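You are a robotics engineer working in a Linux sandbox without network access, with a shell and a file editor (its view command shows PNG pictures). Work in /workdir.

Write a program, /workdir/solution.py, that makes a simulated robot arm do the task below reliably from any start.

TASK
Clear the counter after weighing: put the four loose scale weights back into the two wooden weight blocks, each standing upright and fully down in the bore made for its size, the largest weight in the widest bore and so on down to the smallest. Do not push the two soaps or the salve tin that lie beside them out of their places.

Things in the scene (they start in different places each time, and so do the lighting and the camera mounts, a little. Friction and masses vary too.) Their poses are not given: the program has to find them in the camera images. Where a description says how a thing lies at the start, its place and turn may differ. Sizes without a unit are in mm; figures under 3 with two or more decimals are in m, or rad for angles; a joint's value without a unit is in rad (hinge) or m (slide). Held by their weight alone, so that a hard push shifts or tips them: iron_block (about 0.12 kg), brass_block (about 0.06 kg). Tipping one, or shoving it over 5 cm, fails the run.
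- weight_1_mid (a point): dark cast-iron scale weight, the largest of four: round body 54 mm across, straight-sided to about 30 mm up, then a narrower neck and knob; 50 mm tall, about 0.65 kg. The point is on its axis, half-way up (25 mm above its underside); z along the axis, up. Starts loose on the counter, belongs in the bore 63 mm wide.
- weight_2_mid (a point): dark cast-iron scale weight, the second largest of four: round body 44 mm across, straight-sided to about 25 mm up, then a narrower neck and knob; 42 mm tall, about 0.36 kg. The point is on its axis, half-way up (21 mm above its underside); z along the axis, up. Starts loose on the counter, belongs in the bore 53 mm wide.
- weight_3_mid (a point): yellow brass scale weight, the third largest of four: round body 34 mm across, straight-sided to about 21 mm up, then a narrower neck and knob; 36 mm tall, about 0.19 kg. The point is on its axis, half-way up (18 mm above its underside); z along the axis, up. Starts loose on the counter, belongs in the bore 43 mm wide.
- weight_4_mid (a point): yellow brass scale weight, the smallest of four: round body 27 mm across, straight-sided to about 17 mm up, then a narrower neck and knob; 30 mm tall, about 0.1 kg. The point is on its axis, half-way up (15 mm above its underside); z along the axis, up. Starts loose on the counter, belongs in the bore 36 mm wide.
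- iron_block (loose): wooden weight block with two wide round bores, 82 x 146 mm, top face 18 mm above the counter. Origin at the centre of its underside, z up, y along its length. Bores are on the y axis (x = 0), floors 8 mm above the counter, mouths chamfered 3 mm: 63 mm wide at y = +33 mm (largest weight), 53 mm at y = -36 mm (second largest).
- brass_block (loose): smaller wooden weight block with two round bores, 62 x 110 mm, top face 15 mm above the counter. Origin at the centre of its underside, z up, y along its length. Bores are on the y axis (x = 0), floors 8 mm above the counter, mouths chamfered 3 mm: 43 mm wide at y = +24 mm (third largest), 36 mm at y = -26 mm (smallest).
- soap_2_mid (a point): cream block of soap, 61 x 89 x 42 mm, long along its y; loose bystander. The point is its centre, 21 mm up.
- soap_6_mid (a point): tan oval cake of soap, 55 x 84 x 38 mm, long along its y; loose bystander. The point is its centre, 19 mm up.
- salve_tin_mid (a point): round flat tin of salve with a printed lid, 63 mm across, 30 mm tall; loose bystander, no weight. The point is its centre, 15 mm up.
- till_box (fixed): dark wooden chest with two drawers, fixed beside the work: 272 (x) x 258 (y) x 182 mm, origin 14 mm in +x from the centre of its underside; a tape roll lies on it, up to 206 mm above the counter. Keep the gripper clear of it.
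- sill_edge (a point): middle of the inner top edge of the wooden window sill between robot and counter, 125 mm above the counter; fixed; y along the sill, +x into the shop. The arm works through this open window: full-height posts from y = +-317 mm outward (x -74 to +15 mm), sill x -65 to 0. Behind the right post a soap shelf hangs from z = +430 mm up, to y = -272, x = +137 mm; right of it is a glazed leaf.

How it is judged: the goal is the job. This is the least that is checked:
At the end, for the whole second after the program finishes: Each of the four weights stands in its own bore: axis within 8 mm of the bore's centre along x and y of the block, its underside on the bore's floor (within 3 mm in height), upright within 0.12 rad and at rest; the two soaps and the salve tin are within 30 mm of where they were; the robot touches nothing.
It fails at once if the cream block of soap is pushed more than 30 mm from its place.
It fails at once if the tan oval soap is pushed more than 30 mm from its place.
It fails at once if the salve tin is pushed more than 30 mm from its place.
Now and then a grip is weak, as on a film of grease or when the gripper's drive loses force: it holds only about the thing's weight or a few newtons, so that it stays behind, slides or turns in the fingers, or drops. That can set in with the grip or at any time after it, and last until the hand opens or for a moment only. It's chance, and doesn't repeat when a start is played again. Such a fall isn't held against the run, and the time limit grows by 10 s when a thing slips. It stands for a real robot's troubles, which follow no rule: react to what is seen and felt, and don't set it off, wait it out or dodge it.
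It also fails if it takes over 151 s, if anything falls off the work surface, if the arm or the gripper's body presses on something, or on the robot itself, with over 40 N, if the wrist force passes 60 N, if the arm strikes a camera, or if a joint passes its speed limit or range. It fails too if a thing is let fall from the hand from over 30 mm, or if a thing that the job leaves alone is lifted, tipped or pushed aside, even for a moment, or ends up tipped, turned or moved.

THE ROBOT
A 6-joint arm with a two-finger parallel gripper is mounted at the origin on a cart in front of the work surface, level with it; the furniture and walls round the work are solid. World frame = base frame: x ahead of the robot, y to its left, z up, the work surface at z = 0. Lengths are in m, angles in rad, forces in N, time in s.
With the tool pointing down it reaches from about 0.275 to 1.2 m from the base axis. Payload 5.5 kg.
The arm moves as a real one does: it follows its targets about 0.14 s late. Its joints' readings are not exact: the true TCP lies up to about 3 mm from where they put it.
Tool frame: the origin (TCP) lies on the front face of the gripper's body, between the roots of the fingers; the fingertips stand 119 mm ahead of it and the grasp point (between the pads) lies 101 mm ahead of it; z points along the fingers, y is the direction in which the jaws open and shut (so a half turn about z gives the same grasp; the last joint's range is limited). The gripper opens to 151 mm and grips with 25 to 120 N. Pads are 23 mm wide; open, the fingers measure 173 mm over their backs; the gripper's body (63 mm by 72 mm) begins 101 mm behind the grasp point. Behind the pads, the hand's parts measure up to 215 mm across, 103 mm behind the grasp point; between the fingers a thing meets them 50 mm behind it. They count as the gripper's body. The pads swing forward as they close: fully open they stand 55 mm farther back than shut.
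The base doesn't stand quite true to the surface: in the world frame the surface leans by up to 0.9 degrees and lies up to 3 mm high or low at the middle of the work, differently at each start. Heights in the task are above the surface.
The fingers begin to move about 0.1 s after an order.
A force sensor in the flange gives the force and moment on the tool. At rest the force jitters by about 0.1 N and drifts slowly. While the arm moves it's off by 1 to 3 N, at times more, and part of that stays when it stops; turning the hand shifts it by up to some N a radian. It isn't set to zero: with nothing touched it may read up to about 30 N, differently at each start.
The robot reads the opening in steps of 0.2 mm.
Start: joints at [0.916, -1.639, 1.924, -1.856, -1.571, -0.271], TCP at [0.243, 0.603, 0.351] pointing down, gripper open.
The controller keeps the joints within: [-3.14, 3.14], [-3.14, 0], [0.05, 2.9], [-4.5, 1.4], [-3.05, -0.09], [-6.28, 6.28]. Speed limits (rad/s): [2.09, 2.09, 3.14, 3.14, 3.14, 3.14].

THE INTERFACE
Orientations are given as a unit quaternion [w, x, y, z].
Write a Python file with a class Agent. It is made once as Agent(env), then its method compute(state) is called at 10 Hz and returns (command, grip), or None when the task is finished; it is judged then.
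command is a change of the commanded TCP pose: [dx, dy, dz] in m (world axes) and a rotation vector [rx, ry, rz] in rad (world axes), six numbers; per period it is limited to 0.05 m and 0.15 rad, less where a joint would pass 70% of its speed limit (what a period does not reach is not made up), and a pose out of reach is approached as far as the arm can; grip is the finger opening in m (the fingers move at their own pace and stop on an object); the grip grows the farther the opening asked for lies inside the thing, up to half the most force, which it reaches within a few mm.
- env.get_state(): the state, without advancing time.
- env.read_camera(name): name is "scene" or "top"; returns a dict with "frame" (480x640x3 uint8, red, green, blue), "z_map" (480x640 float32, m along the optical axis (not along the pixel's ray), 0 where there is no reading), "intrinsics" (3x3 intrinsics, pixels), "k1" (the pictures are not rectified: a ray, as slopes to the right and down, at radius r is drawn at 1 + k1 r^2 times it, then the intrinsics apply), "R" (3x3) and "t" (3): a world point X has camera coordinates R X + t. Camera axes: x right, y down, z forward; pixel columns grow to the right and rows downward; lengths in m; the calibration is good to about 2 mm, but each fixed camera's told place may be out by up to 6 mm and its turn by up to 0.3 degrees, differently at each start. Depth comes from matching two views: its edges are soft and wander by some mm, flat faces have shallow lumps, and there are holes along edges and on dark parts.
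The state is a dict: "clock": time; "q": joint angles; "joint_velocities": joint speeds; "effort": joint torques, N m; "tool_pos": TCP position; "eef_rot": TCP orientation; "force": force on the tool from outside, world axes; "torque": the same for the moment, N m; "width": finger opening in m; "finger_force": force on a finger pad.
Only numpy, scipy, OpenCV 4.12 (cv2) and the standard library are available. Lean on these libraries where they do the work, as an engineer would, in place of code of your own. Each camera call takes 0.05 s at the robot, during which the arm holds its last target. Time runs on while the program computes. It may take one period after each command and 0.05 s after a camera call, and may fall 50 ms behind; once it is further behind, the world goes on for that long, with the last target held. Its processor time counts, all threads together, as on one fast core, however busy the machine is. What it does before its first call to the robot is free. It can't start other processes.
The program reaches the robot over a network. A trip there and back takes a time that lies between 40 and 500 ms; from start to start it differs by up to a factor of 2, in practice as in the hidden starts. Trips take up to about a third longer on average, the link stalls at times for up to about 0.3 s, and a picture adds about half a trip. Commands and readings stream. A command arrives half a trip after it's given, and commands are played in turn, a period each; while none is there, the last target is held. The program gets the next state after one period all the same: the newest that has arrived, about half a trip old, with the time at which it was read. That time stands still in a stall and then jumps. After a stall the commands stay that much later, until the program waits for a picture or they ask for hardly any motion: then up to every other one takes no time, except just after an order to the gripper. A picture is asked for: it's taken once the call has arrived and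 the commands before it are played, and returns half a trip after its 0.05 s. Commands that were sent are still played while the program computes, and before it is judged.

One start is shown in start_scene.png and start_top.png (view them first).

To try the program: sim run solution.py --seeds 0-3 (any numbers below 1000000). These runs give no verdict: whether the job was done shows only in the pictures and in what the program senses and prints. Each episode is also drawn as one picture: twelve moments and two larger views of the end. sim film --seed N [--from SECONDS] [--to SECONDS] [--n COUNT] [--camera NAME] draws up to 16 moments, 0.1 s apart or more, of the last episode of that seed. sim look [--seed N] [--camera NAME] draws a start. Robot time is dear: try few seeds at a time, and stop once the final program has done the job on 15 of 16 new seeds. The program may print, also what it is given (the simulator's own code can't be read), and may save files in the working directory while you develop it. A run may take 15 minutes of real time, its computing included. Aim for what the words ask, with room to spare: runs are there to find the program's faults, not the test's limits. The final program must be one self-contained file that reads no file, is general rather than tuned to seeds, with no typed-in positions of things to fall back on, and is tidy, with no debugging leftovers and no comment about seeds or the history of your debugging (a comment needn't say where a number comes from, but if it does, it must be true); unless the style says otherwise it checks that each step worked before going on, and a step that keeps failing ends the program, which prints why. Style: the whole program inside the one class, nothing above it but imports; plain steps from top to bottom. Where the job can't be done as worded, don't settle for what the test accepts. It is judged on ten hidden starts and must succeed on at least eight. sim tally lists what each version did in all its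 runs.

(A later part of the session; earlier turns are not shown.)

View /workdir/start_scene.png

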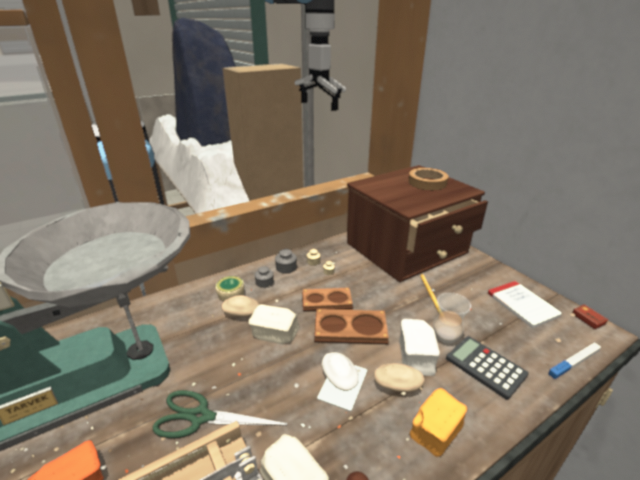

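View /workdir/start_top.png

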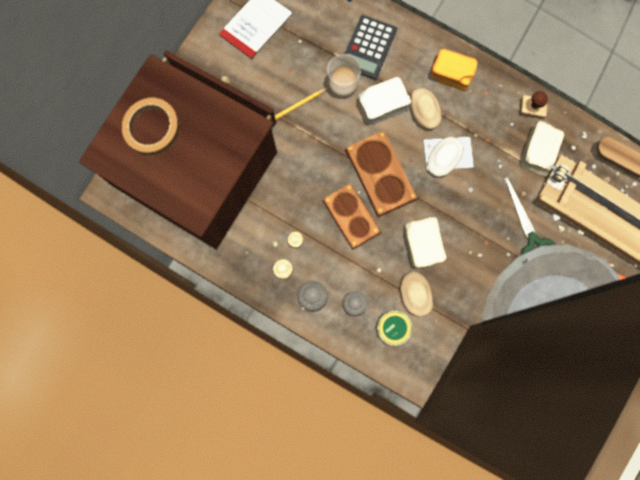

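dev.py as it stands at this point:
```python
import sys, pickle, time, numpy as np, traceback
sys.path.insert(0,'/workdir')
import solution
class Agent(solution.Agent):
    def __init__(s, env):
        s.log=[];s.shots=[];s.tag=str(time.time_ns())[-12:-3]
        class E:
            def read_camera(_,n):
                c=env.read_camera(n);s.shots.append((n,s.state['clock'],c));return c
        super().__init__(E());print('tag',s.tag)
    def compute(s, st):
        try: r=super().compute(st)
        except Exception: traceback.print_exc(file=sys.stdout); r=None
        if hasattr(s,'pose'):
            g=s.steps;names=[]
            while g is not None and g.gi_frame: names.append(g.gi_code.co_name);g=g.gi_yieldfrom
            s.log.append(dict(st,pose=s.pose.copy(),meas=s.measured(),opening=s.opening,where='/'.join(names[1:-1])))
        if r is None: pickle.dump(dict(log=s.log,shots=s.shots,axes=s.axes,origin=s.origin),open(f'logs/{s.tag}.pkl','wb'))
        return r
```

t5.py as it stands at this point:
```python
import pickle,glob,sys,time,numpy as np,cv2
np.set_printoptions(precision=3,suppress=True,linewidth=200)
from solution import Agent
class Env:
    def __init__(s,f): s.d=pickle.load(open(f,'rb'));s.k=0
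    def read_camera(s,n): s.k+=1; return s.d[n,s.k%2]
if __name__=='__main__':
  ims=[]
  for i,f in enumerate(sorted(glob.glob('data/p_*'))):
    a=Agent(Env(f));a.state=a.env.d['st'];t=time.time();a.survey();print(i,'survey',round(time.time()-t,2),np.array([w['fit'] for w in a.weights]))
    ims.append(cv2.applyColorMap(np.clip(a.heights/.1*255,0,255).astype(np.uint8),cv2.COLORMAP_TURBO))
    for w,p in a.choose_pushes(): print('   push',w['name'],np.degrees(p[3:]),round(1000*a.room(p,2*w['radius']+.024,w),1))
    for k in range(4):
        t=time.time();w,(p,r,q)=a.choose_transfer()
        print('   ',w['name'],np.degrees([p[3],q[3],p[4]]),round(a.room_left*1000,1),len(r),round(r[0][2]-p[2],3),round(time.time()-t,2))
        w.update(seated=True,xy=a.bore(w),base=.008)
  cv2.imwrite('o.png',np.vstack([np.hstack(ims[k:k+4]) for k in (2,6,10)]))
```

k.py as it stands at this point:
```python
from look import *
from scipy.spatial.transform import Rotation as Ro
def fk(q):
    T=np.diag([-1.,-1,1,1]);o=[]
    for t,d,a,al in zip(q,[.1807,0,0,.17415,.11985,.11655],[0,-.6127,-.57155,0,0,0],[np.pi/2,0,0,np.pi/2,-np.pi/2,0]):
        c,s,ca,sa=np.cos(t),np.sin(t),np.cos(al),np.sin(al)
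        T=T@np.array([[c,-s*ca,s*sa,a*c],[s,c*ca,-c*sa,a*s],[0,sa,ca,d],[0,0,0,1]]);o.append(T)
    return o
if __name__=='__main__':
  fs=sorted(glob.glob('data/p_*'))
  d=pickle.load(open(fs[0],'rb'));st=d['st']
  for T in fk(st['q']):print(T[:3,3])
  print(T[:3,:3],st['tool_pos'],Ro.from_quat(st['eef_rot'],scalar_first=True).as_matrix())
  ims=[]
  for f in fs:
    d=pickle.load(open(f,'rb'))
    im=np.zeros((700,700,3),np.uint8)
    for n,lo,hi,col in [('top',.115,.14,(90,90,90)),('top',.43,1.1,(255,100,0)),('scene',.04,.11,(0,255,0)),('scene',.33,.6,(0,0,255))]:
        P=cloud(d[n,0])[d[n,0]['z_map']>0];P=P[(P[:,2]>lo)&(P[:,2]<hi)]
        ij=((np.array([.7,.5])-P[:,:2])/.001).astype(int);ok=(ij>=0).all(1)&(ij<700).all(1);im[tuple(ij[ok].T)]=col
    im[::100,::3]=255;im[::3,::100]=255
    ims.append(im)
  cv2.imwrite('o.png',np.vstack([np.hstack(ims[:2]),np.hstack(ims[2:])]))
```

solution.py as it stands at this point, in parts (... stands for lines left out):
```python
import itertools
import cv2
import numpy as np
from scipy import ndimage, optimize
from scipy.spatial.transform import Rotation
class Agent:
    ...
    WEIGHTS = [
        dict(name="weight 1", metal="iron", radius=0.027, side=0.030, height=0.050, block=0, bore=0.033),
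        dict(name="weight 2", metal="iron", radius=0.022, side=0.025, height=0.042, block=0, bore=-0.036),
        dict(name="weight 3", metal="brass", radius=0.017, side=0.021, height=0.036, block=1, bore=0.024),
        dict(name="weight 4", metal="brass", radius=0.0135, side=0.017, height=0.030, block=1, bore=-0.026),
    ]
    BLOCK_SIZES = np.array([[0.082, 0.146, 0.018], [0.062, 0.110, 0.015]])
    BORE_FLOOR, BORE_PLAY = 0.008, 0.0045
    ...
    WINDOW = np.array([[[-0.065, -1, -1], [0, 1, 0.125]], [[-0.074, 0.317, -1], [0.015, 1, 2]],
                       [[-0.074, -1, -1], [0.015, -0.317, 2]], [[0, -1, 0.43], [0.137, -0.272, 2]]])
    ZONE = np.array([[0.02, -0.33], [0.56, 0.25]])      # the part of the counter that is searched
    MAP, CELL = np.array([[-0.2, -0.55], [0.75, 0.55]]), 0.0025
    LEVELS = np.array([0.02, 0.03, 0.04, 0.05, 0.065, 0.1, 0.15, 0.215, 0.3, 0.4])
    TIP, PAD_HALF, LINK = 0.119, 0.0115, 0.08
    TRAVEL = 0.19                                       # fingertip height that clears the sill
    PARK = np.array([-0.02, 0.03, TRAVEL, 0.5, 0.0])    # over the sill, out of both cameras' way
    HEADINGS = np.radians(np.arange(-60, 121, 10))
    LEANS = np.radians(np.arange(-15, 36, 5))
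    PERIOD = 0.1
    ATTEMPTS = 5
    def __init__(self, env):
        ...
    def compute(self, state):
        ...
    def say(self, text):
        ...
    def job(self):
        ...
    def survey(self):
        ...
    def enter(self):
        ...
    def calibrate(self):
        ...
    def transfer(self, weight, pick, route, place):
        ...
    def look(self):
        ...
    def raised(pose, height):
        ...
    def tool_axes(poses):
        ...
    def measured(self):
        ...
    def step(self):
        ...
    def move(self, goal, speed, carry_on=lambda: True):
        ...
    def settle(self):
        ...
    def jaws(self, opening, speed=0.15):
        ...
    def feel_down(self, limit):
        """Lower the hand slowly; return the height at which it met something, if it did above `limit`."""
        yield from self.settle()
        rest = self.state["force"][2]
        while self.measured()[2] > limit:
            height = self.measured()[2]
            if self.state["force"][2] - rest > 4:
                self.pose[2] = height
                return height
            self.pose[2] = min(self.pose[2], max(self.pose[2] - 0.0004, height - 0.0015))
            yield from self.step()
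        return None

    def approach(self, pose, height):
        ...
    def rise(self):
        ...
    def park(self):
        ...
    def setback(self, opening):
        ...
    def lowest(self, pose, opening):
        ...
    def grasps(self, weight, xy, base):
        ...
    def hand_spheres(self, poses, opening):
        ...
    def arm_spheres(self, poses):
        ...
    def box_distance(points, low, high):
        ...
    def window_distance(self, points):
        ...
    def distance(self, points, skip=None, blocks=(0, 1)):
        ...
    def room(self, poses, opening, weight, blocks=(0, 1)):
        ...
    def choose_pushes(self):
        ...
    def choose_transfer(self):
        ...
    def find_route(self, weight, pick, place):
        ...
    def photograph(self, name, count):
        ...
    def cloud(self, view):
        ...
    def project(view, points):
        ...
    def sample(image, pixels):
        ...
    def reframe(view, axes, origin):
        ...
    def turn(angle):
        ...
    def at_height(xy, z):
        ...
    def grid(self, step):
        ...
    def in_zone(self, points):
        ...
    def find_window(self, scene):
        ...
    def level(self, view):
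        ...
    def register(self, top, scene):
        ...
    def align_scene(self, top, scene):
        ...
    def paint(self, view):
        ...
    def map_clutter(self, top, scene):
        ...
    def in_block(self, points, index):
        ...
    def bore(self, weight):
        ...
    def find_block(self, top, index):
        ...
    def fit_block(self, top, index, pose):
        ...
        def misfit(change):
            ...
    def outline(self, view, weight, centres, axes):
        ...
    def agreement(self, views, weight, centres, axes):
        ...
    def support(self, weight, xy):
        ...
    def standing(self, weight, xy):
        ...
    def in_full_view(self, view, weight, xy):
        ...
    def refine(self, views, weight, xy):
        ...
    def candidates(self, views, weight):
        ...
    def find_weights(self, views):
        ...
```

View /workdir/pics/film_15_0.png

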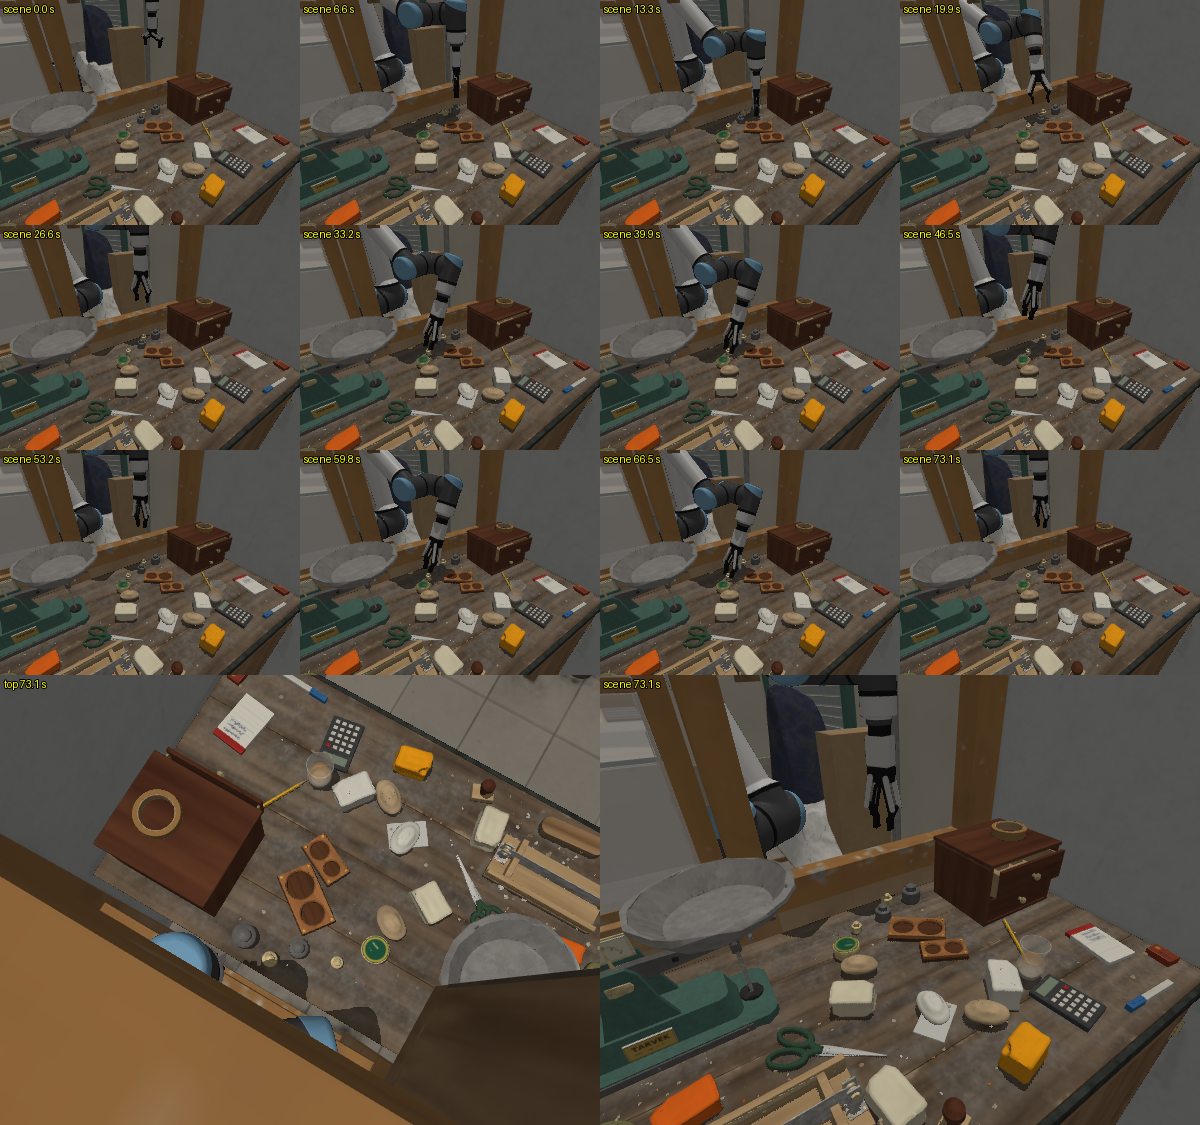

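```bash
cd /workdir; sed -i 's/self.pose\[2\] - 0.0004, height - 0.0015/self.pose[2] - 0.0003, height - 0.0011/' solution.py; cat > exp.py <<'E'
import sys; sys.path.insert(0,'/workdir')
import dev, numpy as np, cv2
class Agent(dev.Agent):
    def job(s):
        s.survey(); yield from s.enter()
        g=s.grid(.005).reshape(-1,2); g=g[(g[:,1]>-.02)&(g[:,0]<.45)]
        xy=g[s.distance(s.at_height(g,.002)).argmax()]; print(xy)
        dz=-.004;first=True;ims=[]
        for w,lean,head in [(.078,0,0),(.05,0,0),(.027,0,0),(.027,.26,0),(.027,.52,0),(.027,.52,.8)]:
            p=np.array([*xy,0,head,lean]);floor=-s.lowest(p,w);s.opening=w
            if first: yield from s.approach(p,.03)
            first=False
            yield from s.move(s.raised(p,.02),.1)
            yield from s.move(s.raised(p,floor+dz+.004),.05)
            c=yield from s.feel_down(floor-.02);dz=c-floor;print(w,lean,head,round(dz*1000,2))
            yield from s.move(s.raised(s.pose,.02),.1)
        for w,head in ((.07,1.1),(.035,1.1),(.07,-.4)):
            s.opening=w;yield from s.move(np.array([.2,-.0,.12,head,.3]),.2);yield from s.settle()
            v=dict(s.photograph('scene',1),**s.cameras['scene']);im=cv2.resize(v['rgb'][...,::-1].astype(np.uint8),None,fx=3,fy=3,interpolation=cv2.INTER_CUBIC)
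            for C,r in (s.hand_spheres(s.pose,w),s.arm_spheres(s.pose)):
                C=C-[0,0,dz]
                for c,rr in zip(C,np.broadcast_to(r,len(C))): cv2.circle(im,tuple((s.project(v,c)*3+1).astype(int)),int(3*380*rr/(v['R']@c+v['t'])[2]),(0,255,0),1)
            ims.append(im[:850,450:1150])
        cv2.imwrite('o.png',np.hstack(ims))
E
sim run exp.py --seeds 0
```

View /workdir/o.png

```text
seed 0: stopped at 8.22 s: the arm or the gripper's body pressed on something with over 40 N (arm forearm on window_soaps_c6) (8.22 s, 1.78 s of it while the program computed)
  peaks (forces smoothed over 0.04 s; joint_speed as a share of its limit): {'wrist_N': 1.35, 'joint_speed': 0.28}
  printed:
    tag 227732736
    [0.39  0.095]
seed 0 drawn, picture: /workdir/pics/film_16_0.png
1 run
```

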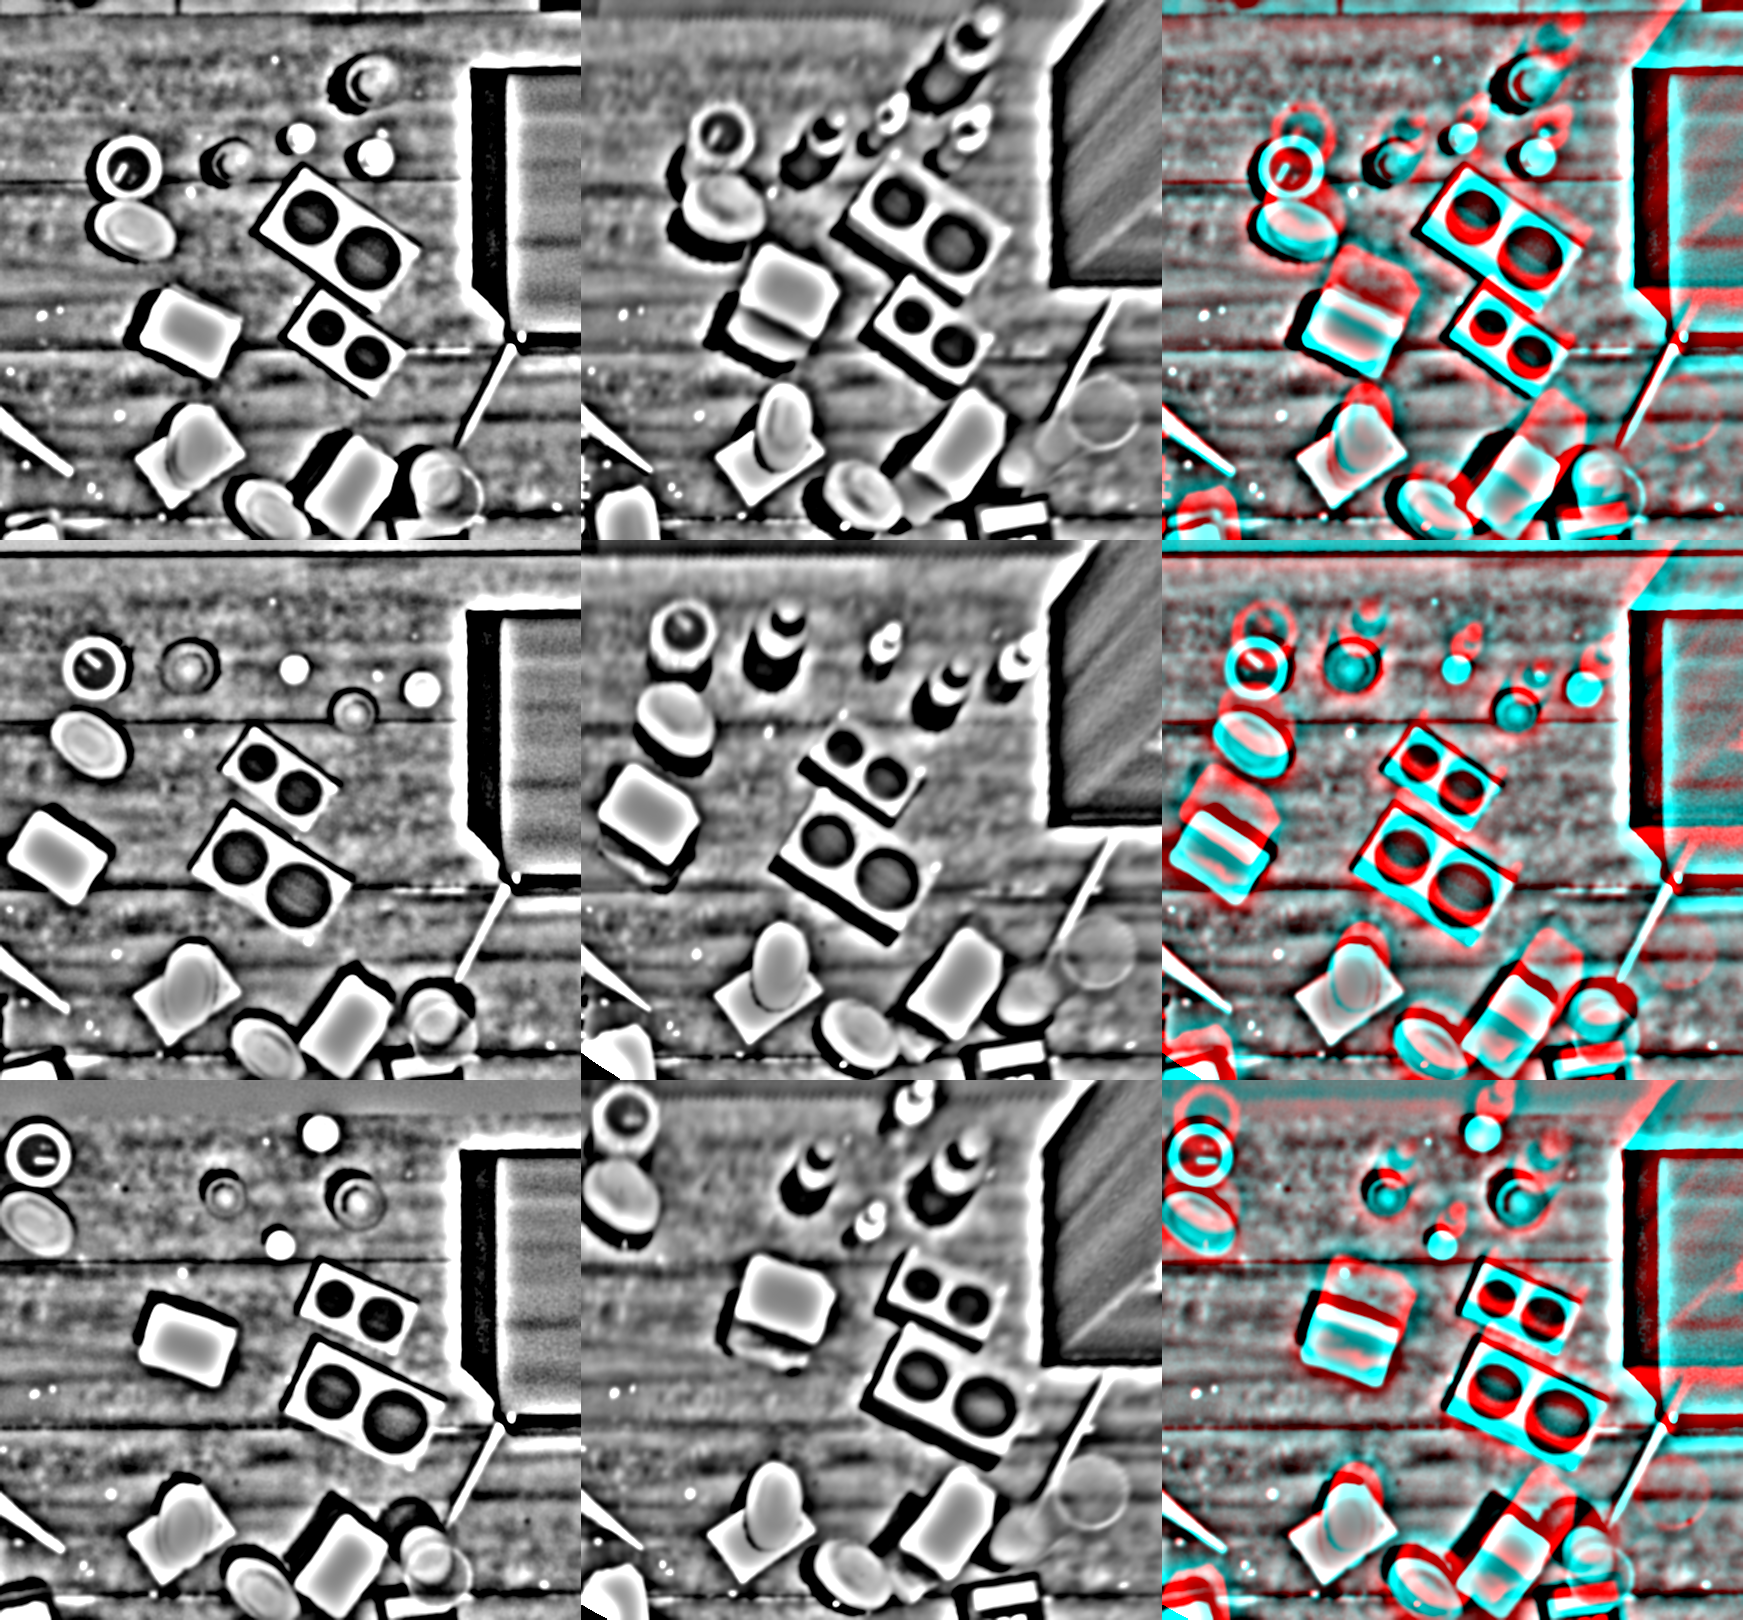

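```bash
cd /workdir; ls -t logs; sim film --seed 0 --from 6.7 --to 8.3 --n 6 --camera top; sim film --seed 0 --from 7.7 --to 8.3 --n 4 --camera scene; cat > t6.py <<'E'
from t5 import *
from k import fk
f=sorted(glob.glob('data/p_*'))[2]
a=Agent(Env(f));a.state=a.env.d['st'];a.survey()
for p in np.linspace(a.PARK,[.39,.095,.19,0,0],9).tolist()+[[.39,.095,z,0,0] for z in (.1,.03)]:
    c,r=a.arm_spheres(np.array(p));d=a.window_distance(c);print(np.array(p),round(d.min(),4),d.argmin(),c[d.argmin()])
L=pickle.load(open('logs/081975058.pkl','rb'));a.axes,a.origin=L['axes'],L['origin']
D=[a.window_distance(a.arm_spheres(s['meas'])[0]) for s in L['log']];i=np.argmin([d.min() for d in D]);print(D[i],L['log'][i]['meas'])
s=L['log'][i];print(a.arm_spheres(s['meas'])[0]@a.axes.T+a.origin,[T[:3,3] for T in fk(s['q'])])
E
python3 t6.py
```

```text
081975058.pkl
picture: /workdir/pics/part_0_0.png
picture: /workdir/pics/part_1_0.png
[-0.02  0.03  0.19  0.5   0.  ] 0.0997 14 [-0.0184 -0.174   0.5909]
[0.0312 0.0381 0.19   0.4375 0.    ] 0.1044 9 [-0.1373 -0.234   0.6348]
[0.0825 0.0462 0.19   0.375  0.    ] 0.0973 10 [-0.0605 -0.1957  0.6277]
[0.1338 0.0544 0.19   0.3125 0.    ] 0.0887 9 [-0.0541 -0.2016  0.6442]
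[0.185  0.0625 0.19   0.25   0.    ] 0.0812 8 [-0.047  -0.2058  0.6614]
[0.2363 0.0706 0.19   0.1875 0.    ] 0.0745 7 [-0.0395 -0.2088  0.6784]
[0.2875 0.0788 0.19   0.125  0.    ] 0.0688 6 [-0.032  -0.2111  0.6944]
[0.3387 0.0869 0.19   0.0625 0.    ] 0.064 5 [-0.0246 -0.2129  0.7085]
[0.39  0.095 0.19  0.    0.   ] 0.0602 4 [-0.0179 -0.2145  0.7202]
[0.39  0.095 0.1   0.    0.   ] 0.0607 3 [-0.0301 -0.2193  0.709 ]
[0.39  0.095 0.03  0.    0.   ] 0.0621 2 [-0.0362 -0.2216  0.7116]
[0.3939 0.3622 0.3306 0.2989 0.2672 0.2355 0.2038 0.1727 0.1444 0.121  0.1061 0.1031 0.1106 0.1036 0.0736 0.2386 0.265 ] [ 0.1277 -0.0665  0.1031  1.2217  0.436 ]
[[-0.2509  0.0289  0.7409]
 [-0.2137  0.0304  0.7176]
 [-0.1764  0.0319  0.6942]
 [-0.1391  0.0334  0.6709]
 [-0.1019  0.0349  0.6475]
 [-0.0646  0.0364  0.6242]
 [-0.0273  0.0379  0.6009]
 [ 0.01    0.0394  0.5775]
 [ 0.0472  0.0409  0.5542]
 [ 0.0845  0.0424  0.5309]
 [ 0.1218  0.044   0.5075]
 [ 0.159   0.0455  0.4842]
 [ 0.1963  0.047   0.4608]
 [ 0.2336  0.0485  0.4375]
 [ 0.2348  0.0185  0.4375]
 [ 0.2281  0.1834  0.4375]
 [ 0.3435  0.188   0.47  ]] [array([0.    , 0.    , 0.1807]), array([-0.2454, -0.0107,  0.742 ]), array([0.2378, 0.0104, 0.4374]), array([0.2302, 0.1844, 0.4374]), array([0.3455, 0.1894, 0.4697]), array([0.3768, 0.1526, 0.3637])]
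```

View /workdir/pics/part_0_0.png

View /workdir/pics/part_1_0.png

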